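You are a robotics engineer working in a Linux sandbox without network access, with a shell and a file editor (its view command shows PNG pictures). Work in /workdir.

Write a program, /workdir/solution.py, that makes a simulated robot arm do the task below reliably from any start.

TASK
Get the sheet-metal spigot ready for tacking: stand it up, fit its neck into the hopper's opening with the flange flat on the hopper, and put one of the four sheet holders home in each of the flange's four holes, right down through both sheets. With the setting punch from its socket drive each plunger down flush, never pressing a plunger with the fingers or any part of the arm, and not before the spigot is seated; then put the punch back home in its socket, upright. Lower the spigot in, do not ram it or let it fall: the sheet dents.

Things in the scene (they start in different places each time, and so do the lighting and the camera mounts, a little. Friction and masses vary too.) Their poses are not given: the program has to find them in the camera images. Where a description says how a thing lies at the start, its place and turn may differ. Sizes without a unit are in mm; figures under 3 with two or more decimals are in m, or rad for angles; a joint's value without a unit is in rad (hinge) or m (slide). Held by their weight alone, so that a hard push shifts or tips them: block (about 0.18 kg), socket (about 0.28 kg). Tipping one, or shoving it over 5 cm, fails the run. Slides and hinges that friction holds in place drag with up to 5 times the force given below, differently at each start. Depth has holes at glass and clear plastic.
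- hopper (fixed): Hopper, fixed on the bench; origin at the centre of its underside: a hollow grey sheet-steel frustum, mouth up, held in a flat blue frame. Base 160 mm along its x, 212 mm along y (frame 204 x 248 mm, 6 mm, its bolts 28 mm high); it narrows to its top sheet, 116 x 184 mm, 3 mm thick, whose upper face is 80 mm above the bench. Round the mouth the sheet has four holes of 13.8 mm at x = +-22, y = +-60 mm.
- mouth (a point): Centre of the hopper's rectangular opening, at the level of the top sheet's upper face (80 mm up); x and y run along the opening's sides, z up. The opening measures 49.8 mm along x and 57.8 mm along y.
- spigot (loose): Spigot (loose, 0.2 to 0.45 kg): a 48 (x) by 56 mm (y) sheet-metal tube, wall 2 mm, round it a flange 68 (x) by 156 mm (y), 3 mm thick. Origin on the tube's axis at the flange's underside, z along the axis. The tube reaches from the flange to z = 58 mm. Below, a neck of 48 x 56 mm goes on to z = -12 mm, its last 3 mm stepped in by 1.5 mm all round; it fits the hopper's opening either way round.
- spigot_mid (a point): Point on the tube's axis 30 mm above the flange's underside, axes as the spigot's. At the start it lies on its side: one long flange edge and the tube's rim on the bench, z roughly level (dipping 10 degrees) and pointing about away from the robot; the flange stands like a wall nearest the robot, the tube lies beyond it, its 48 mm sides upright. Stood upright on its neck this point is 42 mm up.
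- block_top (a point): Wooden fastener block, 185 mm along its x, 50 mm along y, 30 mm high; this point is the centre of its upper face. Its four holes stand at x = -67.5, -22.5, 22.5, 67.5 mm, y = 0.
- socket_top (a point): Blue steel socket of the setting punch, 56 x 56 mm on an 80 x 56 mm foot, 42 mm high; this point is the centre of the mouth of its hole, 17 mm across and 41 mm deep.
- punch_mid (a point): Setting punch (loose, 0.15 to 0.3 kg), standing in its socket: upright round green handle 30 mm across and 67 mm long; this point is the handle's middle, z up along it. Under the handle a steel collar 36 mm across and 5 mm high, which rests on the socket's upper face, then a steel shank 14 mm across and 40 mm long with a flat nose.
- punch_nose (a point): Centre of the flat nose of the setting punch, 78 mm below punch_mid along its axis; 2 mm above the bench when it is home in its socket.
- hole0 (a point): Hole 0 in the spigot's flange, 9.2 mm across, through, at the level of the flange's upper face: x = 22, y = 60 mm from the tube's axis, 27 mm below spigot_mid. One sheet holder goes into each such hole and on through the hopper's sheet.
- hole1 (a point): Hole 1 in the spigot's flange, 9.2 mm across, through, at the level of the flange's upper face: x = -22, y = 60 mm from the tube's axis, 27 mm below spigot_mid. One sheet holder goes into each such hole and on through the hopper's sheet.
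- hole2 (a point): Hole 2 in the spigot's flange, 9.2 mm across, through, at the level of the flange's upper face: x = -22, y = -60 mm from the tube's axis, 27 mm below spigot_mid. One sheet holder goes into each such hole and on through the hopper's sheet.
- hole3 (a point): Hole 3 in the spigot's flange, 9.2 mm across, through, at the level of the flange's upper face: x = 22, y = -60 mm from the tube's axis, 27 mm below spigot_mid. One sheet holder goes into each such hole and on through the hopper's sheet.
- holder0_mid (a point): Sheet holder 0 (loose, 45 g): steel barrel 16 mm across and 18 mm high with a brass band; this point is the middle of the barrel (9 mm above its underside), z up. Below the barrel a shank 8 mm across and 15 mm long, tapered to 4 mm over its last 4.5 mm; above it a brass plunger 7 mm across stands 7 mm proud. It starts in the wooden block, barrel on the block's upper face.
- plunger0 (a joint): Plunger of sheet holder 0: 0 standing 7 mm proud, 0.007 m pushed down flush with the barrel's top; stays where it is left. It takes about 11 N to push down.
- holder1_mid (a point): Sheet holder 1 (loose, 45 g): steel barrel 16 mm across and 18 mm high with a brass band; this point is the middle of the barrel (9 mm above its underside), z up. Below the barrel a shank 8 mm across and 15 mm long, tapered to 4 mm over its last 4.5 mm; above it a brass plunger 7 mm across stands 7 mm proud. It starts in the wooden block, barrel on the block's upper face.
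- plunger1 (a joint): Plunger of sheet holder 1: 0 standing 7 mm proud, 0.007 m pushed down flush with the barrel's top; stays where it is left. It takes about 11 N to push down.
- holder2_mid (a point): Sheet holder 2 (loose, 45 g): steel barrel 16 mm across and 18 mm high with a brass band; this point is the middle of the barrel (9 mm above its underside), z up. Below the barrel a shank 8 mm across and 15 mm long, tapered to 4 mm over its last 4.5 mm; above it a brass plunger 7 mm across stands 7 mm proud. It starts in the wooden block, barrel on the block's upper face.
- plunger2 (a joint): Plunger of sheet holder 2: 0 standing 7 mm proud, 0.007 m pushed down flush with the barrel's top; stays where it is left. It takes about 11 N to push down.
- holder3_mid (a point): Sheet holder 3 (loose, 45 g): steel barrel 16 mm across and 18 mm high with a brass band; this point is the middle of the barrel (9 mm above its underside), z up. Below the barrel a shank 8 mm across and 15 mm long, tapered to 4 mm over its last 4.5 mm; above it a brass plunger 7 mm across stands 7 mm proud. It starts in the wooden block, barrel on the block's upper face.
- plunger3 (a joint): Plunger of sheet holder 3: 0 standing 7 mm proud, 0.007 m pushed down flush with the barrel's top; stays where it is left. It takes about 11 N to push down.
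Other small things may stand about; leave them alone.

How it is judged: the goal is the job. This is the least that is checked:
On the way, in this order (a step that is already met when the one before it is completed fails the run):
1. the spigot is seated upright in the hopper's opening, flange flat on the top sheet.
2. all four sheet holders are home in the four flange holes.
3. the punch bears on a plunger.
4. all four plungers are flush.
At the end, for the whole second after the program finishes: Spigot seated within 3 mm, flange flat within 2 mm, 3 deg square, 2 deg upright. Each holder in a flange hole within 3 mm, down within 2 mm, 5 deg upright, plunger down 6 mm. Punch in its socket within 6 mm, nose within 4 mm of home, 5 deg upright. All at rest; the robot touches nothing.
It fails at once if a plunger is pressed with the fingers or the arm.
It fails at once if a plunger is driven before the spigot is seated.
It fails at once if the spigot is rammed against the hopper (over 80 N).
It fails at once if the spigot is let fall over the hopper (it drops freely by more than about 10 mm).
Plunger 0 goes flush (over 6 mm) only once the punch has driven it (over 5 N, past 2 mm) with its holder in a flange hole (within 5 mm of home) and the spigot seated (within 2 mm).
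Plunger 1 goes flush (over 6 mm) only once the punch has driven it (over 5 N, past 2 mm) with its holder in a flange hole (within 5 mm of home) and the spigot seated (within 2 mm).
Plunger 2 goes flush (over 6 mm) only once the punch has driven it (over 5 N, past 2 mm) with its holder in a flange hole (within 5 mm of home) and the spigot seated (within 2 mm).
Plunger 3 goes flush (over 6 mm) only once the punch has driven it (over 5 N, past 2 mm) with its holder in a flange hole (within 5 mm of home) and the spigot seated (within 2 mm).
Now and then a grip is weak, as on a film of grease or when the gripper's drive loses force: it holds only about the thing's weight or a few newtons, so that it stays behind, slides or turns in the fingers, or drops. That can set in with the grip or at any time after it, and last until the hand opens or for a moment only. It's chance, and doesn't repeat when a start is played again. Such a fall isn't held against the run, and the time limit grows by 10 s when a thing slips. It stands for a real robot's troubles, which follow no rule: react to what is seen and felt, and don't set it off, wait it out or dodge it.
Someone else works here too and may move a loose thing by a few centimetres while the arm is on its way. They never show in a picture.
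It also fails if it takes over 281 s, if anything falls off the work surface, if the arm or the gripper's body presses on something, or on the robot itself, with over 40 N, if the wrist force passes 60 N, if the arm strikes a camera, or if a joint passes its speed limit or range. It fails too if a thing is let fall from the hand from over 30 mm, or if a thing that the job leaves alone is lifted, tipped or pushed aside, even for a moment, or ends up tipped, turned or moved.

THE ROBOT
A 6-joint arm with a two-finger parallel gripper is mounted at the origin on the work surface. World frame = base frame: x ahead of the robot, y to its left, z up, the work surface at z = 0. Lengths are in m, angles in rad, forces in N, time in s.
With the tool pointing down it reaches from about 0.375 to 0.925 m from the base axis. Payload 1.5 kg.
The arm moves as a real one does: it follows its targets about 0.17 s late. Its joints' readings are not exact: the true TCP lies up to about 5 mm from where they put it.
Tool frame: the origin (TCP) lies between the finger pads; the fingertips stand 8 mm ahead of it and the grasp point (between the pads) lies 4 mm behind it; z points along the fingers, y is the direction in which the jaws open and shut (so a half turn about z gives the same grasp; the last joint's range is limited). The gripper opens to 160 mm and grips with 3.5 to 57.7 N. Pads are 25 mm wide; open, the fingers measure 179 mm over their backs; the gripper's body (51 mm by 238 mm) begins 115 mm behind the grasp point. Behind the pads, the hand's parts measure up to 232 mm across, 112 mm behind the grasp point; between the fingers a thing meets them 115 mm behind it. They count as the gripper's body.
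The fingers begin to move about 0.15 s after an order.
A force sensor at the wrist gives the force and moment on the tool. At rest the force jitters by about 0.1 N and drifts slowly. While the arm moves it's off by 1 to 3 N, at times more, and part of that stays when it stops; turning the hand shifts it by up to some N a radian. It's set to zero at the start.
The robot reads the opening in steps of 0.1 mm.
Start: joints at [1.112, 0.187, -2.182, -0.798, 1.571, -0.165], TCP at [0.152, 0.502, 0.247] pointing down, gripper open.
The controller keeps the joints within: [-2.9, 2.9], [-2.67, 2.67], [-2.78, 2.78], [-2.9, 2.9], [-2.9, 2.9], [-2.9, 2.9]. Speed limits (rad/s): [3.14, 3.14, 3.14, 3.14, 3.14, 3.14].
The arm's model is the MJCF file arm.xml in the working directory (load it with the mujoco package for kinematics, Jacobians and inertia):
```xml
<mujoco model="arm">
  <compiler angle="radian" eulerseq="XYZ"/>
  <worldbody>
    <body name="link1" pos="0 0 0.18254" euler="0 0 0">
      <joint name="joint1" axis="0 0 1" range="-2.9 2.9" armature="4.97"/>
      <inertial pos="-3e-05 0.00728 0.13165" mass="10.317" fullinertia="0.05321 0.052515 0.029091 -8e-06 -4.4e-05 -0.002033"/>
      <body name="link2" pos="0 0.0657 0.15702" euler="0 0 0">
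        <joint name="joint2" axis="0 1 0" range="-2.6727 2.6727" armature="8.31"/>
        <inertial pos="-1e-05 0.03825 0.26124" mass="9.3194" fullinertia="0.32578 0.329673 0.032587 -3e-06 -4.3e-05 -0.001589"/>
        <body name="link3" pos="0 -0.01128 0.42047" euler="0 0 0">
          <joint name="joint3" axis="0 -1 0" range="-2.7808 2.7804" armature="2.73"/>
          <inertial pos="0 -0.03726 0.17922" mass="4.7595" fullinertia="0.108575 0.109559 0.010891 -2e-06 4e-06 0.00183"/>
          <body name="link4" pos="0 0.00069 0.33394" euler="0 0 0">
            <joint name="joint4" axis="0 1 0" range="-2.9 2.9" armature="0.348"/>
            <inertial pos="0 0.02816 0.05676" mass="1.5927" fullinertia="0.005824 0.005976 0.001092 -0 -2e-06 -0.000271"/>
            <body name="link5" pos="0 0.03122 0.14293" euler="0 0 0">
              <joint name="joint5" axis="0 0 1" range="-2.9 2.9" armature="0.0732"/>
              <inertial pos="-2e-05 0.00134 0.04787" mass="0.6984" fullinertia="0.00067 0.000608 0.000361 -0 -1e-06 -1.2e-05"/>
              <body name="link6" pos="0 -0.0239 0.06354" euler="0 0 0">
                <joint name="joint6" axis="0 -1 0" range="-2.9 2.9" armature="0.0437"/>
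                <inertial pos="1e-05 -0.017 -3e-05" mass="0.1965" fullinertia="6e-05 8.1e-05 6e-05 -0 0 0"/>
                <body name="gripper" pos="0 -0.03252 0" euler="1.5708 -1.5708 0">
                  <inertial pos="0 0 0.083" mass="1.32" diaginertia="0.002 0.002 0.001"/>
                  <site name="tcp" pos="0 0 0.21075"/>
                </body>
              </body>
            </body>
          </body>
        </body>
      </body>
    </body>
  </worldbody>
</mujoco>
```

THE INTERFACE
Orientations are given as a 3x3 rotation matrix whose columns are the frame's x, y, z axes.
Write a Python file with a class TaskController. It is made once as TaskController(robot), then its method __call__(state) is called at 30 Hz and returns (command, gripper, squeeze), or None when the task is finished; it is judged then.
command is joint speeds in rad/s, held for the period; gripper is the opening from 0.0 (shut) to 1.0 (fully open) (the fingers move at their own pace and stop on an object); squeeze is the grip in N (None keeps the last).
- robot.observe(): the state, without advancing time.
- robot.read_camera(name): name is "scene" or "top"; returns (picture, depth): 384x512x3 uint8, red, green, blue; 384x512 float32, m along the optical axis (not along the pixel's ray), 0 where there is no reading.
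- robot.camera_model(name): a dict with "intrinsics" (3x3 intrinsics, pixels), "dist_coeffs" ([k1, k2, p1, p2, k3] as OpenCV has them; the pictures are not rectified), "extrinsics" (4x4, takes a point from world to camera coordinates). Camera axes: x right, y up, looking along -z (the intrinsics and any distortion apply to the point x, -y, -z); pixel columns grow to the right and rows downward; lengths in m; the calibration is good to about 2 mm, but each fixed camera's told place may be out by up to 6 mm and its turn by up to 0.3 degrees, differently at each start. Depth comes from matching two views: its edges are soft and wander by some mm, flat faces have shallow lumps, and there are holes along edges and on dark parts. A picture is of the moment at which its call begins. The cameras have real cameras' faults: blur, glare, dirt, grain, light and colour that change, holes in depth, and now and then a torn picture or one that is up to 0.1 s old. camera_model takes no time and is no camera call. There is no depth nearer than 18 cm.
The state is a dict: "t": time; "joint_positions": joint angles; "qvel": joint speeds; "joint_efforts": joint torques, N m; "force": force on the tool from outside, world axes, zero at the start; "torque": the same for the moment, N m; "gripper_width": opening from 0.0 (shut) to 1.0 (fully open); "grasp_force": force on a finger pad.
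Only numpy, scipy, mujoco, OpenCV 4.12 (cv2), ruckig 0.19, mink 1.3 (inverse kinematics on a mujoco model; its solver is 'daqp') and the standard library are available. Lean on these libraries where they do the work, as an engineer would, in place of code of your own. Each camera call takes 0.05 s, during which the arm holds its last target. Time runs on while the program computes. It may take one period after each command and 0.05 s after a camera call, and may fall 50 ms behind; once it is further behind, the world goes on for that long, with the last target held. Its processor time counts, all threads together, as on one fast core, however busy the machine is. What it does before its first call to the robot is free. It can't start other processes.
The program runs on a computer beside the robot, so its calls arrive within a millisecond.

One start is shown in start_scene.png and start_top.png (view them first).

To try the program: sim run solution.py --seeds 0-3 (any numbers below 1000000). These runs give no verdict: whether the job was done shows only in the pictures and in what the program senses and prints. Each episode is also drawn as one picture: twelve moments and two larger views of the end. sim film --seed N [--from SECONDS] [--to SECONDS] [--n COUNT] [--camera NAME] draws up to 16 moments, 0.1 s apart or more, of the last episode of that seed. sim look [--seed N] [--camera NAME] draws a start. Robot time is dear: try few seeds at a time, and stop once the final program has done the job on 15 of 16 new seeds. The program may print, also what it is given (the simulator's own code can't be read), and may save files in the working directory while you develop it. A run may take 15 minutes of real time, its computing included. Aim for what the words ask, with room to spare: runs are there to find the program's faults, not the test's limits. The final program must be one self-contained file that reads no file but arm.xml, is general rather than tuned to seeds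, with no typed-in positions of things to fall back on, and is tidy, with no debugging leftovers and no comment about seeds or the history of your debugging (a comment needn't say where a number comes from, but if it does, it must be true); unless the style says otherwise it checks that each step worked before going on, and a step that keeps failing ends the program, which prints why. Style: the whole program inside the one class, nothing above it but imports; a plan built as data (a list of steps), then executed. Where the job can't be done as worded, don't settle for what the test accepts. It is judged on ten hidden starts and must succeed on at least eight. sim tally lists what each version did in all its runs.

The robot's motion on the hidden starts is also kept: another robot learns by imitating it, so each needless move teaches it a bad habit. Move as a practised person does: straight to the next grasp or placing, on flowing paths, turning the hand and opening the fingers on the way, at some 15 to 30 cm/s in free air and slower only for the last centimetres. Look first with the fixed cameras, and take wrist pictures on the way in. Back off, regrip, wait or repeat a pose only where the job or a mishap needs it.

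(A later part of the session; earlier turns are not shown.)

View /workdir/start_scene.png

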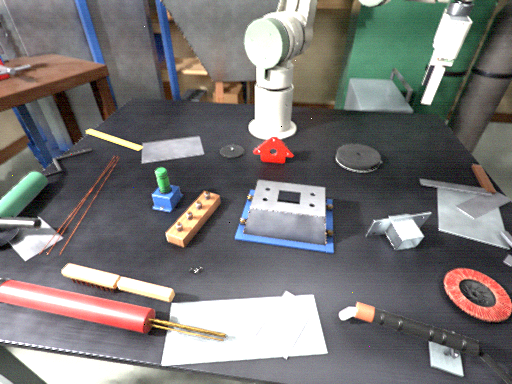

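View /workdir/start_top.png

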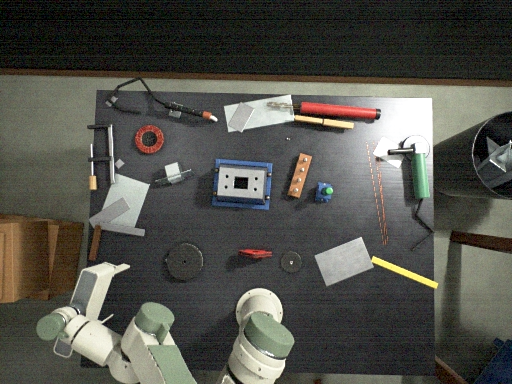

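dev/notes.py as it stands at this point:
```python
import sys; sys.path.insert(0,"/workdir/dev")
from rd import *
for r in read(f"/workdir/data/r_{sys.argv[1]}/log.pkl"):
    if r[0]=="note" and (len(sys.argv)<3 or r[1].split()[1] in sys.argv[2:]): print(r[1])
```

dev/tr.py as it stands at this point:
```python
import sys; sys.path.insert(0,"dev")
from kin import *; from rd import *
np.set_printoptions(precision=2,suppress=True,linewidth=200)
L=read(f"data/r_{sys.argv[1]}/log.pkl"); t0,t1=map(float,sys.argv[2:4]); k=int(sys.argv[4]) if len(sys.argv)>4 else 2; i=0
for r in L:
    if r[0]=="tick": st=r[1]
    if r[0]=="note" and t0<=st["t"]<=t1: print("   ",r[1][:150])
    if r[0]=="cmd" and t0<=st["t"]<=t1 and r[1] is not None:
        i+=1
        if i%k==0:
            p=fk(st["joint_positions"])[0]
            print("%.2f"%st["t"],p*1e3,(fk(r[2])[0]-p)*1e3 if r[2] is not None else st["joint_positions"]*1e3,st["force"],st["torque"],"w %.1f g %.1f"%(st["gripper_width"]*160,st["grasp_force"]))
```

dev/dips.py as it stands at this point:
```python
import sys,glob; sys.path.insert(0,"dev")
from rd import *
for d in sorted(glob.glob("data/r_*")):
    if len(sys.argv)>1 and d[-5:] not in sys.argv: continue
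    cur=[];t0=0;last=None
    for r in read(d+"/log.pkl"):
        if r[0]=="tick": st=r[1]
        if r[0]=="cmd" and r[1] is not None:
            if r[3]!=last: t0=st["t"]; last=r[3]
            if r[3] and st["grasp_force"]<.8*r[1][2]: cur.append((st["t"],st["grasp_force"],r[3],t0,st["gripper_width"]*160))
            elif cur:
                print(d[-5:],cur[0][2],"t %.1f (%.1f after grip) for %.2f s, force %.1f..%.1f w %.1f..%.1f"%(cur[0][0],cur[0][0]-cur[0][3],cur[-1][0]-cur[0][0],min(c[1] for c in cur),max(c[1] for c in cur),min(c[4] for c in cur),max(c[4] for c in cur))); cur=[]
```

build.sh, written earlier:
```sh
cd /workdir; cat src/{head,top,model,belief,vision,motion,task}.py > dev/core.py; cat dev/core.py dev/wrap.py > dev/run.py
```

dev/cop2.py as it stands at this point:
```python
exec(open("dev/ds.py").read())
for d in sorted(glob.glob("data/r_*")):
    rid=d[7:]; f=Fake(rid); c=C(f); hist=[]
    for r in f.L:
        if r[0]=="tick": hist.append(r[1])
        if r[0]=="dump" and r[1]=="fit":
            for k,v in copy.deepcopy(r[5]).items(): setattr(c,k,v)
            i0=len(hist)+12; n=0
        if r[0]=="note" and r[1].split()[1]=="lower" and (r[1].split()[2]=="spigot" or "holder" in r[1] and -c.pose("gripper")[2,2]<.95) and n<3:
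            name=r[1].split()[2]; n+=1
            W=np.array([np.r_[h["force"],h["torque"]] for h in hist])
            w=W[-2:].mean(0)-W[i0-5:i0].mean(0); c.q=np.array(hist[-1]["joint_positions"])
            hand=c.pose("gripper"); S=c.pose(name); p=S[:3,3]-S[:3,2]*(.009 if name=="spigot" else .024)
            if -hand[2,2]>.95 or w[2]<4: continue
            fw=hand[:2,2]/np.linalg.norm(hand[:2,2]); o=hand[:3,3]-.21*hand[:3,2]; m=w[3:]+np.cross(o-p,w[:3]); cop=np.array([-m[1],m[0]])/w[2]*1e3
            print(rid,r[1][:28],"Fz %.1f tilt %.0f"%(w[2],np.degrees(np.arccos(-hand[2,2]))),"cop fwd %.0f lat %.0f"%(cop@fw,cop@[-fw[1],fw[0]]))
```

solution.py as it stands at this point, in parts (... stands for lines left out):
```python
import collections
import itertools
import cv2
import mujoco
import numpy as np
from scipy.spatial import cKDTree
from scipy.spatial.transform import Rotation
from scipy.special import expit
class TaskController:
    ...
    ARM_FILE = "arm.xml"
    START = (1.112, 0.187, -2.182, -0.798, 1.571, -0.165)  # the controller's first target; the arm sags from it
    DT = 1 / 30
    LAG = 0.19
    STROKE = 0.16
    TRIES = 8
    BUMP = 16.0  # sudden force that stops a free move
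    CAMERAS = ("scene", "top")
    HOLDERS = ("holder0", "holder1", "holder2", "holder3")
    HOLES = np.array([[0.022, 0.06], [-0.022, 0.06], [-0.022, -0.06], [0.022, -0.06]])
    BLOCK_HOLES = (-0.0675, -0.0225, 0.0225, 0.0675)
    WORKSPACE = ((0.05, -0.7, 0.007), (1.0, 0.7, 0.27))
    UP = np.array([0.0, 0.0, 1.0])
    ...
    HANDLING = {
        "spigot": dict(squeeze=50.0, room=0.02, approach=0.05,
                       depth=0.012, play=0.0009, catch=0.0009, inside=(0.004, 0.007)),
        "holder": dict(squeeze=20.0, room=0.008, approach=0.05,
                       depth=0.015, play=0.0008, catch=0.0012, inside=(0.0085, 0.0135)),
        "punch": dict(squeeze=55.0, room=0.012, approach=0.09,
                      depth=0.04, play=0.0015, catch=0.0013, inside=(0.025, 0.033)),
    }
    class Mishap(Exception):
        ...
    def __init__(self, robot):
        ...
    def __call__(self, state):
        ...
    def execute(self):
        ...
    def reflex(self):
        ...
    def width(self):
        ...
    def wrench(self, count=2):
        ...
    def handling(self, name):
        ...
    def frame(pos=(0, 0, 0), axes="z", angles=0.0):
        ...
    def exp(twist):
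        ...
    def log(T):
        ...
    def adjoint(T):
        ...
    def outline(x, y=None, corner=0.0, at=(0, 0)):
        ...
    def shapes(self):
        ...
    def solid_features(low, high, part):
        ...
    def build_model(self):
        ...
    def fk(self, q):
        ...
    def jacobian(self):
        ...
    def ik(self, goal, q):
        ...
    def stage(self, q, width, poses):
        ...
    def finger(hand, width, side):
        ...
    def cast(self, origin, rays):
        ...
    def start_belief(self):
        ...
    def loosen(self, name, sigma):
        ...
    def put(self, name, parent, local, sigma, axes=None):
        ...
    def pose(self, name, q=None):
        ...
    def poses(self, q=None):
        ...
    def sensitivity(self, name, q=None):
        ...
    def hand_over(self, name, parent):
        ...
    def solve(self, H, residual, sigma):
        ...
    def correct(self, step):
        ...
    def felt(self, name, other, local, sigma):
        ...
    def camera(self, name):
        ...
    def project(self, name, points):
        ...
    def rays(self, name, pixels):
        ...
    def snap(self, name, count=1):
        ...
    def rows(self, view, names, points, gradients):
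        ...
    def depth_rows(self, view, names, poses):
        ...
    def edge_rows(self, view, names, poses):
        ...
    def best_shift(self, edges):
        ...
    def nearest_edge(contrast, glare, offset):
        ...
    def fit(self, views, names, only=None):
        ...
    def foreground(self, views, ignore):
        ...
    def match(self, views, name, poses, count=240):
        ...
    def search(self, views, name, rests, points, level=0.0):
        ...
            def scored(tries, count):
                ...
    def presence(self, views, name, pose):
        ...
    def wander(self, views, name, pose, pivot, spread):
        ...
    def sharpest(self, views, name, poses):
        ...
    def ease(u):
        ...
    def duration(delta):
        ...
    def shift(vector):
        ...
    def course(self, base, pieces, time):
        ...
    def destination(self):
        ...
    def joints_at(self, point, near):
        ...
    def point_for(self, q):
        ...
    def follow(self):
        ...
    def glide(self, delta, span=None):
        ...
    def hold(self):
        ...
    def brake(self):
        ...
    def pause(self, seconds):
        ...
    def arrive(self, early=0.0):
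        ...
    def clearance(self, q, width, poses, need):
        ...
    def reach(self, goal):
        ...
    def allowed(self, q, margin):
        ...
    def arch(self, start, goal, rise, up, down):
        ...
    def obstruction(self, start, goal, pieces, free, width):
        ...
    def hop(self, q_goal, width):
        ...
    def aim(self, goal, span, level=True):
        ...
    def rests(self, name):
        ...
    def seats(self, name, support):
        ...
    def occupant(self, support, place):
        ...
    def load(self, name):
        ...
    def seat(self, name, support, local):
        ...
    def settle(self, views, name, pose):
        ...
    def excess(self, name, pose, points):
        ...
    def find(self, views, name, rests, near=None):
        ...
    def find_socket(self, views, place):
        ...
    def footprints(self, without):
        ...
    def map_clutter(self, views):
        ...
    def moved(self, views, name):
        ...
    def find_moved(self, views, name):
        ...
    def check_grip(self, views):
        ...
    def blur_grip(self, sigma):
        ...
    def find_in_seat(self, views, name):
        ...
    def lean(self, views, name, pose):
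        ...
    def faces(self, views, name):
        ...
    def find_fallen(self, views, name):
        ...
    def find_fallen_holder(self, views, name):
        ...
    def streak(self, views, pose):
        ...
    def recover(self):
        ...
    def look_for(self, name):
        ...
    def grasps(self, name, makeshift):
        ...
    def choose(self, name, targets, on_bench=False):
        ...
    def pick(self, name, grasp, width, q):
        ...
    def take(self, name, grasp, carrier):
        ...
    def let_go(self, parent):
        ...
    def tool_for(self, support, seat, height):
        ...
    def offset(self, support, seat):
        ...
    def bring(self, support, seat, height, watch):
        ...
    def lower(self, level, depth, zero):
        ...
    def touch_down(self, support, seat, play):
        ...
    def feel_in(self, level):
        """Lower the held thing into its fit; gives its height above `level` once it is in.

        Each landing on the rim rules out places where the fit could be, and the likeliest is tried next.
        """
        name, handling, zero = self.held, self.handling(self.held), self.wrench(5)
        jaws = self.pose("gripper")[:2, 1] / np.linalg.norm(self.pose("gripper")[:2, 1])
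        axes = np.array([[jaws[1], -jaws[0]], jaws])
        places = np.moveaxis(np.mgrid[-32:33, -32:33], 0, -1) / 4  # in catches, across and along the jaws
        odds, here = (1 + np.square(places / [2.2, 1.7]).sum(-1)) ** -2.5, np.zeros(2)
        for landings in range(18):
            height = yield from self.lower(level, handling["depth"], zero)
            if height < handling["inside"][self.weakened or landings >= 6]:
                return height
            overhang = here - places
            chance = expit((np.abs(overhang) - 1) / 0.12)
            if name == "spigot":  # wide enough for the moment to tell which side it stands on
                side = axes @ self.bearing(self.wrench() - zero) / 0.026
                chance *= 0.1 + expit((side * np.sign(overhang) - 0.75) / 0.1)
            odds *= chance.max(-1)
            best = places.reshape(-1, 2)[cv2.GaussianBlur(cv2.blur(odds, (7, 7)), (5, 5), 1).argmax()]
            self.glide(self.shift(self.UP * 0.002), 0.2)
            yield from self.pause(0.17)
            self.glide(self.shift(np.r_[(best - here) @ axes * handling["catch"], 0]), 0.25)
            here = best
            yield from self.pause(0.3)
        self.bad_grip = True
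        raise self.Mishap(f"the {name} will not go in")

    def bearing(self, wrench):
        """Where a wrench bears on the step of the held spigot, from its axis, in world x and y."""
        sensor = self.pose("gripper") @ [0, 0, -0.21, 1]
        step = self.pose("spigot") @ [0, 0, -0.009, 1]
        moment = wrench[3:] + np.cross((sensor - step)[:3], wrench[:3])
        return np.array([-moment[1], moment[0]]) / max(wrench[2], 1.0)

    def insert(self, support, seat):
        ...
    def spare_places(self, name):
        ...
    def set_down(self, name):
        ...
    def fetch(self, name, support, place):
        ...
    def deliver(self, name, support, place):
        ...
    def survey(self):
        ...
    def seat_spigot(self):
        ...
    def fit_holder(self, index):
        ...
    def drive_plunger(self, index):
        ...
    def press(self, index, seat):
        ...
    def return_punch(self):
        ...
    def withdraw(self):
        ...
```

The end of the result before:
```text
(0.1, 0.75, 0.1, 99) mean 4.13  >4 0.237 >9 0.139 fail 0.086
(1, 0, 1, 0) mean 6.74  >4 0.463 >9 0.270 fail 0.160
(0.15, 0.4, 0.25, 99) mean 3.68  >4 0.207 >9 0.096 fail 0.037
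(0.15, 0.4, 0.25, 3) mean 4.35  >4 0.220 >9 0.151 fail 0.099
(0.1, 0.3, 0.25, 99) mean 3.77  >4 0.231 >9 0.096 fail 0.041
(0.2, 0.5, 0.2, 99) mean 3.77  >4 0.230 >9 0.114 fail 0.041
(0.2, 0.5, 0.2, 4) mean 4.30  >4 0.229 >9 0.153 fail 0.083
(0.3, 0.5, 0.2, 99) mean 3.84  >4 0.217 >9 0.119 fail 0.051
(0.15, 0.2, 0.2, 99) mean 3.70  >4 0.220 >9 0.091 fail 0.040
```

```bash
cd /workdir && python - <<'E'
exec(open("dev/ed.py").read())
sub("task","for landings in range(18):",'for landings in range(12 if name == "spigot" else 18):')
sub("task","""            if name == "spigot":  # wide enough for the moment to tell which side it stands on
""","""            if name == "spigot":  # wide enough for the moment to hint at which side it stands on
""")
sub("task","""                chance *= 0.1 + expit((side * np.sign(overhang) - 0.75) / 0.1)
""","""                chance *= 0.15 + expit((side * np.sign(overhang) - 0.4) / 0.25)
                if height < 0.0103:  # its stepped-in end has found the opening, which must then be close
                    odds *= 0.05 + expit((2.7 - np.abs(overhang).max(-1)) / 0.2)
""")
E
bash dev/build.sh; echo '{"max":20}' > dev/cfg.txt; sim run dev/run.py --seeds 304,11 | tee /tmp/o.txt| grep -v drawn; for i in $(grep -o "id [0-9a-f]*" /tmp/o.txt | cut -c4-); do python dev/notes.py $i lower side step felt; done
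```

```text
seed 304: ran (21.31 s, 0.38 s of it while the program computed)
  peaks (forces smoothed over 0.04 s; joint_speed as a share of its limit): {'wrist_N': 9.41, 'joint_speed': 0.47}
  printed:
    id 25df8
seed 11: ran (21.32 s, 0.54 s of it while the program computed)
  peaks (forces smoothed over 0.04 s; joint_speed as a share of its limit): {'wrist_N': 9.46, 'joint_speed': 0.55}
  printed:
    id 2705b
    8.9 s, seat the spigot: the spigot has shifted in the fingers
2 run
9.57 lower spigot 9.260 [-0.63  1.02 10.14]
9.57 side [0.24 0.84]
9.74 step [ 0.  -1.5]
10.57 lower spigot 9.256 [-0.46  0.53 11.89]
10.57 side [0.1  0.86]
10.74 step [-1.75 -0.25]
11.54 lower spigot 9.430 [-4.82  1.49 11.92]
11.54 side [0.38 0.79]
11.71 step [-1.5 -2. ]
12.47 lower spigot 9.443 [-5.3  -0.11  8.3 ]
12.47 side [0.84 0.78]
12.64 step [-2.5 -2. ]
13.44 lower spigot 9.492 [-5.75  0.23  7.98]
13.44 side [0.94 0.92]
13.61 step [-0.75 -3.  ]
14.78 lower spigot 9.104 [-0.21 -0.11 12.29]
14.78 side [0.12 0.98]
14.94 step [-2.25 -3.25]
15.71 lower spigot 9.309 [-1.96 -2.83 12.1 ]
15.71 side [0.19 1.05]
15.88 step [-0.25 -3.5 ]
16.41 lower spigot 11.341 [0.53 0.65 6.06]
16.41 side [ 1.75 -0.96]
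16.57 step [-3. -1.]
17.27 lower spigot 12.232 [-0.25  0.84  8.17]
17.27 side [0.33 0.84]
17.44 step [-2.25 -4.  ]
18.27 lower spigot 11.448 [-1.21  0.21  6.33]
18.27 side [ 1.01 -0.9 ]
18.44 step [-3.25 -2.75]
19.18 lower spigot 12.302 [-0.94  1.14  9.81]
19.18 side [0.21 0.66]
19.34 step [ 0.   -2.25]
13.19 lower spigot -0.349 [-0.12  0.01  4.21]
13.19 felt spigot [-0.03  0.01 -0.34]
```

```bash
cd /workdir && python dev/tr.py 25df8 9.3 12.7 2 | cut -c1-125; cat > dev/cop2.py <<'E'
exec(open("dev/ds.py").read())
for d in sorted(glob.glob("data/r_*")):
    rid=d[7:]; f=Fake(rid); c=C(f); hist=[]
    for r in f.L:
        if r[0]=="tick": hist.append(r[1])
        if r[0]=="dump" and r[1]=="fit":
            for k,v in copy.deepcopy(r[5]).items(): setattr(c,k,v)
            i0=len(hist)+12; n=0; show=False
        if r[0]=="note" and r[1].split()[1]=="felt" and show: print("        ",r[1][:45],"fw",fw); show=False
        if r[0]=="note" and r[1].split()[1]=="lower" and c.held and n<4:
            name=r[1].split()[2]; n+=1
            if float(r[1].split()[3])<5 or name=="punch" and rid=="drop7": continue
            W=np.array([np.r_[h["force"],h["torque"]] for h in hist])
            w=W[-2:].mean(0)-W[i0-5:i0].mean(0); c.q=np.array(hist[-1]["joint_positions"])
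            hand=c.pose("gripper"); S=c.pose(name); p=S[:3,3]-S[:3,2]*{"s":.009,"h":.024,"p":.0785}[name[0]]
            fw=np.cross(hand[:3,1],[0,0,1])[:2]; fw*=np.sign(fw@hand[:2,2]) if -hand[2,2]<.97 else np.sign(fw[0]); out=[]
            for dd in (.21,.225,.24):
                o=hand[:3,3]-dd*hand[:3,2]; m=w[3:]+np.cross(o-p,w[:3]); cop=np.array([-m[1],m[0]])/w[2]*1e3; out.append(round(cop@fw))
            show=True; print(rid,r[1][:26],"Fz %.1f tilt %.0f"%(w[2],np.degrees(np.arccos(-hand[2,2]))),"cop fwd",out,"lat %.0f"%(cop@[-fw[1],fw[0]]))
E
python dev/cop2.py
```

```text
9.34 [474.36   4.79 117.81] [-0.19  0.18 -2.77] [-1.7   3.04 -0.54] [ 0.17 -1.8  -0.03] w 55.9 g 49.6
9.41 [474.32   4.79 116.91] [-0.15  0.18 -3.13] [-1.63  3.43  2.24] [ 0.09 -1.35 -0.07] w 55.9 g 49.6
9.47 [474.32   4.81 116.72] [-0.16  0.16 -0.19] [-2.14  3.78  7.56] [-0.02 -0.24 -0.16] w 55.9 g 49.5
9.54 [474.22   4.79 116.56] [-0.06  0.18 -0.04] [-2.02  4.09 10.59] [-0.08  0.26 -0.2 ] w 55.9 g 49.5
    9.57 lower spigot 9.260 [-0.63  1.02 10.14]
    9.57 side [0.24 0.84]
9.61 [474.28   4.8  116.59] [-0.11  0.17  0.37] [-2.43  3.98  9.72] [-0.06  0.14 -0.2 ] w 55.9 g 49.5
9.68 [474.24   4.81 116.58] [-0.07  0.15  1.53] [-2.21  3.94 10.07] [-0.06  0.15 -0.21] w 55.9 g 49.5
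    9.74 step [ 0.  -1.5]
9.74 [474.25   4.8  116.63] [-0.08  0.2   1.91] [-1.95  3.93  7.  ] [-0.02 -0.37 -0.17] w 55.9 g 49.5
9.81 [474.27   4.79 116.77] [-0.13  0.61  1.76] [-1.3   3.45  3.01] [ 0.1  -1.2  -0.08] w 55.9 g 49.6
9.88 [474.14   4.79 117.  ] [-0.05  1.25  1.54] [-1.23  3.04  0.18] [ 0.12 -1.74 -0.01] w 55.9 g 49.6
9.94 [473.73   4.83 117.28] [0.33 1.48 1.26] [-1.9   2.78 -0.34] [ 0.17 -1.79 -0.03] w 55.9 g 49.6
10.01 [473.62   4.97 117.59] [0.44 1.34 0.95] [-1.66  3.13 -0.33] [ 0.17 -1.79 -0.04] w 55.9 g 49.6
10.07 [473.86   5.09 117.9 ] [0.21 1.23 0.1 ] [-1.57  3.34 -0.38] [ 0.15 -1.8  -0.03] w 55.9 g 49.6
10.14 [474.07   5.16 118.13] [-0.    1.15 -1.06] [-1.64  3.08 -0.28] [ 0.16 -1.8  -0.02] w 55.9 g 49.6
10.21 [474.17   5.45 118.17] [-0.11  0.86 -2.03] [-1.49  3.24 -0.25] [ 0.18 -1.82 -0.02] w 55.9 g 49.6
10.28 [474.    5.7 118.1] [ 0.06  0.62 -2.89] [-1.97  3.14 -0.15] [ 0.17 -1.79 -0.03] w 55.9 g 49.6
10.34 [474.49   5.8  117.78] [-0.43  0.52 -3.51] [-1.73  3.14 -0.21] [ 0.18 -1.77 -0.03] w 55.9 g 49.6
10.41 [474.89   5.86 116.97] [-0.82  0.45 -3.76] [-1.17  3.4   1.34] [ 0.15 -1.54 -0.03] w 55.9 g 49.6
10.47 [474.84   5.86 116.69] [-0.78  0.46 -0.18] [-1.78  3.63  8.96] [-0.1  -0.05 -0.13] w 55.9 g 49.5
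10.54 [474.7    5.86 116.55] [-0.64  0.45  0.01] [-1.68  3.77 12.38] [-0.23  0.52 -0.12] w 55.9 g 49.5
    10.57 lower spigot 9.256 [-0.46  0.53 11.89]
    10.57 side [0.1  0.86]
10.61 [474.74   5.87 116.61] [-0.68  0.45  0.37] [-1.73  3.75 10.31] [-0.17  0.25 -0.13] w 55.9 g 49.5
10.68 [474.77   5.87 116.65] [-0.7   0.44  1.49] [-1.47  3.31  8.35] [-0.13 -0.2  -0.06] w 55.9 g 49.5
    10.74 step [-1.75 -0.25]
10.74 [474.75   5.87 116.72] [-0.65  0.42  1.84] [-0.8   3.    5.41] [-0.05 -0.81  0.  ] w 55.9 g 49.6
10.81 [474.54   5.95 116.9 ] [0.05 0.05 1.66] [-1.16  3.07  1.46] [ 0.06 -1.57  0.03] w 55.9 g 49.6
10.88 [473.85   6.34 117.15] [ 1.52 -0.82  1.41] [-2.06  3.07 -0.58] [ 0.19 -1.8  -0.04] w 55.9 g 49.6
10.94 [473.7    6.39 117.52] [ 2.02 -1.07  1.04] [-1.93  2.94 -0.61] [ 0.18 -1.8  -0.05] w 55.9 g 49.6
11.01 [474.46   6.18 118.08] [ 1.26 -0.86  0.48] [-1.38  3.09 -0.68] [ 0.16 -1.81 -0.01] w 55.9 g 49.6
11.07 [475.01   6.01 118.8 ] [ 0.71 -0.69 -0.77] [-3.8   2.86 -0.19] [ 0.17 -1.57 -0.05] w 55.9 g 49.6
11.14 [475.05   6.02 118.89] [ 0.66 -0.7  -1.8 ] [-3.74  3.06 -0.17] [ 0.15 -1.46 -0.08] w 55.9 g 49.6
11.21 [475.07   5.93 118.69] [ 0.61 -0.61 -2.53] [-3.65  3.09  0.05] [ 0.15 -1.38 -0.08] w 55.9 g 49.6
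11.28 [475.08   5.85 118.14] [ 0.6  -0.53 -2.92] [-3.33  2.98  0.28] [ 0.13 -1.46 -0.07] w 55.9 g 49.6
11.34 [475.1    5.78 117.29] [ 0.56 -0.47 -3.13] [-4.19  3.18 -0.  ] [ 0.14 -1.32 -0.1 ] w 55.9 g 49.6
11.41 [475.09   5.73 116.89] [ 0.53 -0.41 -0.21] [-5.21  4.01  6.98] [ 0.05  0.09 -0.31] w 55.9 g 49.6
11.47 [475.05   5.75 116.74] [ 0.52 -0.43 -0.04] [-6.04  4.86 12.9 ] [-0.12  1.37 -0.47] w 55.9 g 49.5
    11.54 lower spigot 9.430 [-4.82  1.49 11.92]
    11.54 side [0.38 0.79]
11.54 [475.12   5.76 116.76] [ 0.43 -0.44  0.04] [-6.32  4.68 11.31] [-0.04  1.07 -0.44] w 55.9 g 49.5
11.61 [475.1    5.75 116.77] [ 0.45 -0.42  0.96] [-6.36  4.68 10.34] [-0.01  0.91 -0.45] w 55.9 g 49.5
11.68 [475.09   5.74 116.81] [ 0.46 -0.41  1.85] [-5.94  4.53  8.12] [ 0.03  0.43 -0.39] w 55.9 g 49.6
    11.71 step [-1.5 -2. ]
11.74 [475.11   5.7  116.91] [ 0.39 -0.19  1.82] [-5.42  4.39  4.29] [ 0.13 -0.34 -0.32] w 55.9 g 49.6
11.81 [475.16   5.58 117.1 ] [0.19 0.62 1.63] [-4.83  3.85  0.36] [ 0.19 -1.1  -0.23] w 55.9 g 49.6
11.88 [475.17   5.35 117.35] [0.05 1.44 1.38] [-4.9   3.29 -1.04] [ 0.18 -1.32 -0.13] w 55.9 g 49.6
11.94 [475.19   5.28 117.78] [0.01 1.59 0.94] [-5.18  2.95 -0.89] [ 0.11 -1.31 -0.09] w 55.9 g 49.6
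12.01 [475.17   5.32 118.12] [0.01 1.55 0.41] [-5.32  2.51 -0.68] [ 0.13 -1.3  -0.08] w 55.9 g 49.6
12.07 [475.19   5.4  118.4 ] [-0.06  1.48 -0.67] [-5.87  2.37 -0.86] [ 0.09 -1.26 -0.04] w 55.9 g 49.6
12.14 [475.19   5.45 118.5 ] [-0.12  1.42 -1.7 ] [-5.88  2.3  -0.96] [ 0.04 -1.23 -0.01] w 55.9 g 49.6
12.21 [475.19   5.51 118.48] [-0.17  1.36 -2.61] [-5.75  2.06 -0.36] [-0.01 -1.15  0.07] w 55.9 g 49.6
12.28 [475.17   5.8  118.38] [-0.21  1.08 -3.45] [-6.57  1.74  0.39] [-0.03 -0.91  0.04] w 55.9 g 49.6
12.34 [475.13   6.27 117.75] [-0.23  0.61 -3.75] [-6.98  2.3   0.11] [ 0.04 -0.87 -0.05] w 55.9 g 49.6
12.41 [474.99   6.5  116.86] [-0.16  0.37 -0.23] [-5.92  3.08  5.09] [-0.06 -0.06 -0.14] w 55.9 g 49.6
    12.47 lower spigot 9.443 [-5.3  -0.11  8.3 ]
    12.47 side [0.84 0.78]
12.47 [475.     6.48 116.77] [-0.2   0.39 -0.09] [-6.87  2.95  9.03] [-0.19  0.82 -0.19] w 55.9 g 49.5
12.54 [474.99   6.52 116.73] [-0.19  0.35  0.88] [-7.02  2.81  8.95] [-0.21  0.71 -0.17] w 55.9 g 49.5
12.61 [475.02   6.5  116.79] [-0.22  0.37  1.75] [-6.17  2.88  6.69] [-0.15  0.27 -0.12] w 55.9 g 49.5
    12.64 step [-2.5 -2. ]
12.68 [475.05   6.51 116.94] [-0.14  0.37  1.67] [-5.98  2.13  1.73] [-0.03 -0.69 -0.04] w 55.9 g 49.6
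03975 20.22 lower spigot 7.522 [ Fz 9.3 tilt 35 cop fwd [24, 24, 23] lat -6
         21.68 felt spigot [-1.43  0.45 -0.44] fw [ 0.96 -0.27]
2012e 18.67 lower spigot 9.301 [ Fz 13.6 tilt 0 cop fwd [-22, -17, -13] lat -19
2012e 19.60 lower spigot 9.224 [ Fz 18.0 tilt 0 cop fwd [-16, -7, 1] lat -24
2012e 20.57 lower spigot 9.411 [ Fz 5.3 tilt 0 cop fwd [-1, -1, -1] lat -5
         22.33 felt spigot [-0.39  1.28  0.82] fw [0.98 0.17]
25df8 9.57 lower spigot 9.260 [- Fz 10.1 tilt 60 cop fwd [8, -5, -18] lat 23
25df8 10.57 lower spigot 9.256 [ Fz 11.9 tilt 60 cop fwd [4, -9, -22] lat 22
25df8 11.54 lower spigot 9.430 [ Fz 11.9 tilt 60 cop fwd [11, -5, -20] lat 22
25df8 12.47 lower spigot 9.443 [ Fz 8.3 tilt 60 cop fwd [24, 6, -11] lat 20
357ca 18.07 lower spigot 8.546 [ Fz 11.6 tilt 1 cop fwd [-15, -13, -10] lat -28
357ca 18.94 lower spigot 8.594 [ Fz 8.6 tilt 1 cop fwd [-25, -23, -21] lat -36
357ca 19.88 lower spigot 8.651 [ Fz 7.5 tilt 1 cop fwd [-18, -19, -21] lat -37
         21.68 felt spigot [ 0.11  1.29 -0.15 -0.03  0 fw [1.   0.05]
38c91 11.82 lower spigot 9.420 [ Fz 7.5 tilt 65 cop fwd [48, 35, 22] lat -19
         13.32 felt spigot [ 1.26 -0.32  1.14] fw [-0.97  0.25]
81465 16.57 lower spigot 8.645 [ Fz 14.7 tilt 0 cop fwd [-14, -7, 0] lat -36
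81465 17.50 lower spigot 8.560 [ Fz 19.0 tilt 0 cop fwd [-18, -8, 2] lat -32
81465 18.40 lower spigot 8.707 [ Fz 5.9 tilt 0 cop fwd [-6, -3, -1] lat -38
         19.93 felt spigot [-0.03  1.29 -0.03] fw [ 0.99 -0.16]
81465 72.08 lower punch 39.273 [ Fz 6.0 tilt 1 cop fwd [5, 7, 10] lat 8
81465 72.97 lower punch 39.707 [ Fz 7.9 tilt 1 cop fwd [-11, -9, -8] lat 15
         75.14 felt punch [-2.28  0.47  0.24] fw [ 0.99 -0.16]
aa98d 10.17 lower spigot 8.075 [ Fz 7.4 tilt 55 cop fwd [24, 11, -2] lat 27
aa98d 11.03 lower spigot 8.141 [ Fz 8.3 tilt 55 cop fwd [14, 0, -14] lat 20
         12.47 felt spigot [-0.02  1.58 -0.14] fw [-1.    0.02]
b59ec 11.51 lower spigot 8.703 [ Fz 6.5 tilt 21 cop fwd [20, 17, 14] lat 9
b59ec 12.61 lower spigot 5.634 [ Fz 13.4 tilt 20 cop fwd [18, 24, 29] lat -2
         14.11 felt spigot [-3.07 -0.   -0.98] fw [1.   0.01]
b59ec 40.98 lower holder0 14.641 Fz 3.8 tilt 0 cop fwd [11, 12, 13] lat -9
         42.77 felt holder0 [1.7  0.05 0.17] fw [1.   0.02]
c1aad 18.79 lower spigot 8.522 [ Fz 13.7 tilt 0 cop fwd [-17, -10, -2] lat -31
c1aad 19.76 lower spigot 8.650 [ Fz 19.5 tilt 0 cop fwd [-5, 4, 14] lat 7
         21.29 felt spigot [-1.43 -0.21 -0.12] fw [0.99 0.16]
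d9e06 85.67 lower punch 39.086 [ Fz 6.0 tilt 3 cop fwd [-20, -22, -23] lat 10
d9e06 86.61 lower punch 39.030 [ Fz 6.5 tilt 3 cop fwd [-3, -4, -5] lat 6
d9e06 87.58 lower punch 39.020 [ Fz 7.7 tilt 3 cop fwd [-19, -21, -22] lat -4
d9e06 88.58 lower punch 39.031 [ Fz 6.7 tilt 3 cop fwd [4, 4, 3] lat 1
drop1 10.43 lower spigot 5.917 [ Fz 3.2 tilt 55 cop fwd [42, 35, 27] lat -2
         11.87 felt spigot [ 1.51 -0.3  -0.52] fw [-0.98  0.19]
drop2 30.18 lower holder3 11.704 Fz 3.6 tilt 35 cop fwd [53, 45, 37] lat 12
drop2 57.51 lower holder3 11.762 Fz 4.9 tilt 40 cop fwd [12, 2, -8] lat -7
```

```bash
cd /workdir && python - <<'E'
exec(open("dev/ed.py").read())
sub("task","[0, 0, -0.21, 1]","[0, 0, -0.24, 1]")
sub("task","0.15 + expit((side * np.sign(overhang) - 0.4) / 0.25)","0.15 + expit((side * np.sign(overhang) - 0.5) / 0.2)")
E
bash dev/build.sh; echo '{"max":16}' > dev/cfg.txt; sim run dev/run.py --seeds 304 | tee /tmp/o.txt| grep -v drawn; python dev/notes.py 25df8 lower side step felt;  python dev/notes.py 2705b inhand; python dev/dips.py 2705b
```

```text
seed 304: ran (17.32 s, 0.61 s of it while the program computed)
  peaks (forces smoothed over 0.04 s; joint_speed as a share of its limit): {'wrist_N': 4.96, 'joint_speed': 0.52}
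  printed:
    id 25df8
1 run
10.19 lower spigot 0.038 [0.9  1.43 3.25]
10.19 felt spigot [-0.07  0.01  0.04]
8.72 inhand spigot 0.070105955 [  -5.3     0.      0.78   -0.   -228.6    -0.  ]
10.16 inhand spigot 0.009359792 [ -0.55  -0.    -0.14   0.   -43.06  -0.  ]
11.32 inhand spigot 0.002722254 [-0.24  0.   -0.04  0.    6.41  0.  ]
```

```bash
cd /workdir && awk 'length>120' solution.py; md5sum solution.py; sim run solution.py --seeds 400-415 | grep -v "^  printed"
```

```text
a94ee84964f3faf2462c7df25e9b8864  solution.py
seed 400: ran (71.27 s, 0.82 s of it while the program computed)
  peaks (forces smoothed over 0.04 s; joint_speed as a share of its limit): {'wrist_N': 22.88, 'joint_speed': 0.5}
    Done in 70.0 s.
seed 401: ran (83.45 s, 1.9 s of it while the program computed)
  peaks (forces smoothed over 0.04 s; joint_speed as a share of its limit): {'wrist_N': 18.87, 'joint_speed': 0.59}; upsets: ['spigot was moved 19 mm at 3.3 s']
    4.3 s: the spigot has been moved
    Done in 82.2 s.
seed 402: ran (14.72 s, 0.47 s of it while the program computed)
  peaks (forces smoothed over 0.04 s; joint_speed as a share of its limit): {'wrist_N': 60.04, 'joint_speed': 0.32}; upsets: ['spigot was moved 20 mm at 2.1 s']
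    3.5 s, seat the spigot: the hand bumped into something
    5.1 s, seat the spigot: the hand bumped into something
    6.6 s, seat the spigot: the hand bumped into something
    8.2 s, seat the spigot: the hand bumped into something
    9.7 s, seat the spigot: the hand bumped into something
    11.3 s, seat the spigot: the hand bumped into something
    12.9 s, seat the spigot: the hand bumped into something
    14.5 s, seat the spigot: the hand bumped into something
    Stopping: could not seat the spigot in 8 tries.
seed 403: ran (79.77 s, 1.45 s of it while the program computed)
  peaks (forces smoothed over 0.04 s; joint_speed as a share of its limit): {'wrist_N': 19.08, 'joint_speed': 0.58}; upsets: ['spigot was moved 28 mm at 2.9 s']
    4.0 s: the spigot has been moved
    Done in 78.5 s.
seed 404: ran (78.98 s, 1.57 s of it while the program computed)
  peaks (forces smoothed over 0.04 s; joint_speed as a share of its limit): {'wrist_N': 19.5, 'joint_speed': 0.58}; upsets: ['spigot was moved 27 mm at 3.7 s']
    4.8 s: the spigot has been moved
    Done in 77.7 s.
seed 405: ran (71.06 s, 0.78 s of it while the program computed)
  peaks (forces smoothed over 0.04 s; joint_speed as a share of its limit): {'wrist_N': 18.57, 'joint_speed': 0.54}
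    Done in 69.8 s.
seed 406: ran (73.33 s, 1.52 s of it while the program computed)
  peaks (forces smoothed over 0.04 s; joint_speed as a share of its limit): {'wrist_N': 19.75, 'joint_speed': 0.58}
    Done in 72.0 s.
seed 407: ran (81.02 s, 1.4 s of it while the program computed)
  peaks (forces smoothed over 0.04 s; joint_speed as a share of its limit): {'wrist_N': 19.94, 'joint_speed': 0.59}
    Done in 79.7 s.
seed 408: ran (80.13 s, 1.75 s of it while the program computed)
  peaks (forces smoothed over 0.04 s; joint_speed as a share of its limit): {'wrist_N': 28.51, 'joint_speed': 0.59}; upsets: ['spigot was moved 26 mm at 3.3 s']
    4.7 s: the spigot has been moved
    Done in 78.8 s.
seed 409: ran (74.66 s, 1.41 s of it while the program computed)
  peaks (forces smoothed over 0.04 s; joint_speed as a share of its limit): {'wrist_N': 19.4, 'joint_speed': 0.58}
    Done in 73.4 s.
seed 410: ran (72.24 s, 1.21 s of it while the program computed)
  peaks (forces smoothed over 0.04 s; joint_speed as a share of its limit): {'wrist_N': 19.72, 'joint_speed': 0.59}
    31.0 s: the block has been moved
    Done in 70.9 s.
seed 411: ran (76.87 s, 1.85 s of it while the program computed)
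  peaks (forces smoothed over 0.04 s; joint_speed as a share of its limit): {'wrist_N': 20.42, 'joint_speed': 0.59}; upsets: ['spigot was moved 29 mm at 3.1 s']
    4.1 s: the spigot has been moved
    Done in 75.6 s.
seed 412: ran (68.68 s, 1.26 s of it while the program computed)
  peaks (forces smoothed over 0.04 s; joint_speed as a share of its limit): {'wrist_N': 20.16, 'joint_speed': 0.47}
    Done in 67.4 s.
seed 413: ran (77.03 s, 1.42 s of it while the program computed)
  peaks (forces smoothed over 0.04 s; joint_speed as a share of its limit): {'wrist_N': 36.31, 'joint_speed': 0.56}; upsets: ['spigot was moved 29 mm at 2.4 s']
    3.6 s, seat the spigot: the hand bumped into something
    5.3 s: the spigot has been moved
    Done in 75.7 s.
seed 414: ran (70.73 s, 1.12 s of it while the program computed)
  peaks (forces smoothed over 0.04 s; joint_speed as a share of its limit): {'wrist_N': 31.77, 'joint_speed': 0.55}
    Done in 69.4 s.
seed 415: ran (75.6 s, 1.25 s of it while the program computed)
  peaks (forces smoothed over 0.04 s; joint_speed as a share of its limit): {'wrist_N': 20.42, 'joint_speed': 0.6}
    Done in 74.3 s.
seed 400 drawn, picture: /workdir/pics/film_117_400.png
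seed 401 drawn, picture: /workdir/pics/film_117_401.png
seed 402 drawn, picture: /workdir/pics/film_117_402.png
seed 403 drawn, picture: /workdir/pics/film_117_403.png
seed 404 drawn, picture: /workdir/pics/film_117_404.png
seed 405 drawn, picture: /workdir/pics/film_117_405.png
seed 406 drawn, picture: /workdir/pics/film_117_406.png
seed 407 drawn, picture: /workdir/pics/film_117_407.png
seed 408 drawn, picture: /workdir/pics/film_117_408.png
seed 409 drawn, picture: /workdir/pics/film_117_409.png
seed 410 drawn, picture: /workdir/pics/film_117_410.png
seed 411 drawn, picture: /workdir/pics/film_117_411.png
seed 412 drawn, picture: /workdir/pics/film_117_412.png
seed 413 drawn, picture: /workdir/pics/film_117_413.png
seed 414 drawn, picture: /workdir/pics/film_117_414.png
seed 415 drawn, picture: /workdir/pics/film_117_415.png
16 run
```

```bash
cd /workdir && sim film --seed 402 --from 2.4 --to 6 --n 12 --camera scene; sim film --seed 413 --from 2.6 --to 5 --n 8 --camera scene;  echo '{"max":5.5}' > dev/cfg.txt; sim run dev/run.py --seeds 402,413 | tee /tmp/o.txt| grep -v drawn; for i in $(grep -o "id [0-9a-f]*" /tmp/o.txt | cut -c4-); do python dev/tr.py $i 2.7 5.3 3 | cut -c1-130; done
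```

```text
picture: /workdir/pics/part_3_402.png
picture: /workdir/pics/part_4_413.png
seed 402: ran (6.85 s, 0.05 s of it while the program computed)
  peaks (forces smoothed over 0.04 s; joint_speed as a share of its limit): {'wrist_N': 26.15, 'joint_speed': 0.32}; upsets: ['spigot was moved 20 mm at 2.0 s']
  printed:
    id 5bc4b
    3.4 s, seat the spigot: the hand bumped into something
    5.0 s, seat the spigot: the hand bumped into something
seed 413: ran (7.12 s, 0.15 s of it while the program computed)
  peaks (forces smoothed over 0.04 s; joint_speed as a share of its limit): {'wrist_N': 36.14, 'joint_speed': 0.24}; upsets: ['spigot was moved 29 mm at 2.4 s']
  printed:
    id 02668
    3.5 s, seat the spigot: the hand bumped into something
    5.2 s: the spigot has been moved
2 run
2.77 [347.7  399.72 142.02] [ 41.72 -20.99 -20.27] [-1.4   1.32  2.69] [ 0.21 -0.75 -0.01] w 95.9 g 0.0
2.87 [369.79 388.53 130.15] [ 38.52 -19.63 -23.9 ] [-1.01  2.85  3.14] [ 0.19 -0.86  0.01] w 95.9 g 0.0
2.97 [391.27 377.65 116.4 ] [ 31.45 -16.25 -26.93] [0.1  2.84 2.34] [ 0.13 -0.98  0.05] w 95.9 g 0.0
3.07 [409.49 367.64 100.17] [ 22.19 -10.9  -25.64] [0.75 0.5  0.38] [ 0.09 -1.05  0.05] w 95.9 g 0.0
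    3.10 aim [-40.63  -5.3  -28.58]
3.17 [422.56 359.59  83.19] [ 12.61  -4.84 -19.05] [0.19 1.18 1.12] [ 0.06 -1.15  0.08] w 95.9 g 0.0
3.27 [430.   354.41  68.58] [ 4.12 -0.13 -9.95] [-0.3   0.77  0.91] [ 0.02 -1.2   0.08] w 95.9 g 0.0
3.37 [431.91 354.35  61.72] [-0. -0. -0.] [-1.72  0.48 24.12] [0.52 3.9  0.18] w 95.9 g 10.6
3.47 [433.11 356.49  60.95] [-1.2  -2.14  0.77] [ 1.71  1.96 26.99] [0.66 3.83 0.02] w 95.9 g 11.7
3.57 [433.   354.59  61.11] [-1.09 -0.24  0.61] [ 2.25 -2.36 23.47] [0.08 3.01 0.7 ] w 100.4 g 9.7
3.67 [432.83 354.74  60.9 ] [-0.92 -0.38  0.81] [ 1.89  0.01 19.21] [0.32 2.26 0.33] w 107.0 g 8.2
3.77 [432.54 354.58  60.94] [-0.63 -0.23  0.78] [ 1.81 -0.1  19.2 ] [0.27 2.19 0.37] w 107.8 g 7.9
    3.87 hop 0 0.000 0.030 0.000 [0.   0.61 0.25 0.3  0.32 0.44 0.4  0.71]
3.87 [432.49 354.47  61.01] [-0.58 -0.11  0.76] [ 1.86 -0.41 18.88] [0.24 2.16 0.42] w 107.9 g 7.8
3.97 [432.45 354.49  60.98] [-0.54 -0.13  3.62] [ 1.72 -0.11 18.78] [0.24 2.17 0.42] w 107.9 g 7.8
4.07 [432.09 354.06  61.28] [-0.18  0.29 11.78] [ 1.16  0.11 15.42] [0.17 1.56 0.42] w 107.9 g 6.2
4.17 [429.68 352.68  63.41] [ 2.22  1.67 21.52] [-1.12  1.27  2.72] [ 0.01 -0.76  0.09] w 107.9 g 0.8
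4.27 [428.98 352.27  70.88] [ 3.68  2.14 23.83] [-0.74  0.81  0.66] [ 0.02 -1.14  0.1 ] w 107.9 g 0.0
4.37 [431.49 353.54  84.35] [ 3.51  1.03 11.5 ] [-1.8   1.94  2.31] [ 0.03 -1.02  0.02] w 107.9 g 0.0
4.47 [434.56 355.18  94.47] [ 2.81 -0.44 -6.47] [-0.88  1.52  3.49] [ 0.05 -0.95  0.03] w 107.9 g 0.0
4.57 [437.8  355.9   94.56] [  0.41  -1.11 -17.  ] [-0.43  2.06  3.25] [ 0.06 -1.01  0.01] w 103.5 g 0.0
    4.67 aim [-42.95  -5.61 -24.9 ]
4.67 [439.16 355.34  85.69] [ -0.96  -0.55 -18.37] [0.16 2.88 1.95] [ 0.05 -1.16  0.04] w 96.9 g 0.0
4.77 [438.31 354.73  75.12] [ -0.72  -0.02 -15.94] [-1.09  2.05  0.8 ] [ 0.09 -1.17  0.02] w 96.1 g 0.0
4.87 [437.11 354.34  66.  ] [ -1.79   0.08 -11.73] [-0.75  1.01  1.02] [ 0.06 -1.17  0.03] w 96.1 g 0.0
4.97 [437.41 355.73  61.71] [-0. -0. -0.] [ 0.61  0.43 20.78] [0.39 2.86 0.22] w 95.9 g 9.3
5.07 [437.82 357.3   60.84] [-0.41 -1.57  0.88] [ 2.61  1.4  24.24] [0.59 3.28 0.05] w 95.9 g 11.4
5.17 [437.52 355.34  61.85] [-0.1   0.39 -0.14] [-0.55 -1.46 11.69] [-0.03  1.    0.65] w 100.4 g 4.7
5.27 [437.39 355.32  62.22] [ 0.03  0.41 -0.51] [-1.34 -0.24  9.77] [0.05 0.62 0.44] w 107.0 g 3.7
2.78 [349.73 417.34 149.65] [ 44.   -17.83 -18.35] [ 1.49  1.83 -1.1 ] [ 0.01 -0.78  0.02] w 95.9 g 0.0
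2.88 [372.6  407.65 138.56] [ 43.33 -17.58 -19.88] [0.51 2.32 0.94] [-0.05 -0.85  0.  ] w 95.9 g 0.0
2.98 [395.8  397.86 126.84] [ 39.06 -15.84 -23.46] [ 1.94 -0.11  1.57] [-0.12 -0.91  0.02] w 95.9 g 0.0
3.08 [417.78 388.43 113.31] [ 31.07 -12.36 -26.19] [ 3.32  1.43 -1.66] [-0.21 -1.    0.01] w 95.9 g 0.0
    3.18 aim [-38.61  14.   -28.54]
3.18 [435.76 379.97  97.47] [ 21.36  -7.45 -24.53] [ 2.71 -0.07 -2.2 ] [-0.3  -1.05  0.03] w 95.9 g 0.0
3.28 [448.34 373.49  81.23] [ 11.43  -2.11 -17.99] [ 2.09 -0.28 -1.32] [-0.38 -1.11  0.05] w 95.9 g 0.0
3.38 [455.21 369.67  67.57] [ 2.84  2.31 -9.56] [ 2.36 -0.71 -0.91] [-0.42 -1.14  0.07] w 95.9 g 0.0
3.48 [457.1  369.04  61.14] [-0. -0. -0.] [ 2.08 -4.5  20.75] [-0.62  3.33  0.91] w 96.1 g 10.4
3.58 [457.4  369.25  60.41] [-0.3  -0.21  0.72] [ 2.45 -6.71 29.09] [-0.96  4.97  1.6 ] w 96.1 g 14.6
3.68 [458.36 370.62  61.07] [-1.26 -1.58  0.07] [ 4.48  0.72 17.66] [ 0.04  2.28 -0.11] w 100.5 g 7.9
3.78 [458.69 371.65  61.29] [-1.59 -2.61 -0.16] [ 4.47  2.99 12.53] [ 0.17  1.3  -0.46] w 107.1 g 5.5
3.88 [458.62 370.99  61.14] [-1.52 -1.95 -0.01] [ 4.41  2.25 11.2 ] [ 0.09  1.09 -0.41] w 107.9 g 5.0
    3.98 hop 0 0.000 0.030 0.000 [0.   0.61 0.25 0.3  0.32 0.43 0.4  0.71]
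3.98 [458.49 371.38  61.25] [-1.39 -2.34 -0.06] [ 4.28  3.47 11.47] [ 0.19  1.1  -0.53] w 108.1 g 5.0
4.18 [458.47 371.36  61.24] [-1.37 -2.32  2.77] [ 4.48  3.57 11.6 ] [ 0.18  1.11 -0.54] w 108.1 g 5.1
4.28 [457.81 370.73  61.37] [-0.73 -1.69 11.11] [3.96 2.97 8.14] [ 0.1   0.61 -0.48] w 108.1 g 3.7
4.38 [455.32 368.11  63.08] [ 1.76  0.93 21.27] [ 2.9   0.37 -1.27] [-0.47 -1.15  0.13] w 108.1 g 0.0
4.48 [454.55 367.56  71.55] [ 3.27  1.63 22.65] [ 1.97  0.44 -1.06] [-0.4  -1.07  0.05] w 108.1 g 0.0
4.58 [456.92 369.17  85.  ] [ 3.11  0.48 10.55] [2.5  0.38 0.99] [-0.34 -0.96  0.01] w 108.1 g 0.0
4.68 [459.71 370.24  94.54] [ 2.48 -0.15 -6.54] [2.   0.42 0.76] [-0.33 -0.93  0.01] w 108.1 g 0.0
4.78 [463.03 370.79  94.99] [ -0.2   -0.56 -17.21] [2.68 1.06 0.35] [-0.34 -0.98 -0.02] w 103.7 g 0.0
    4.88 aim [-40.78  14.79 -24.84]
4.88 [464.43 370.29  86.72] [ -1.61  -0.06 -19.16] [3.21 0.28 0.82] [-0.4  -1.07  0.02] w 96.9 g 0.0
4.98 [462.94 369.82  75.95] [ -0.7    0.62 -16.53] [ 3.35 -0.14 -1.07] [-0.4  -1.11  0.03] w 96.1 g 0.0
5.08 [461.61 369.8   66.24] [ -1.53   1.42 -11.73] [ 2.7   1.01 -1.3 ] [-0.42 -1.11  0.04] w 96.1 g 0.0
5.18 [462.72 370.04  60.89] [-6.7   2.65 -9.26] [ 3.9  -1.92  9.22] [-0.42  0.68  0.46] w 96.1 g 3.0
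    5.22 moved spigot -0.08929525 0.033798113
```

View /workdir/pics/part_3_402.png

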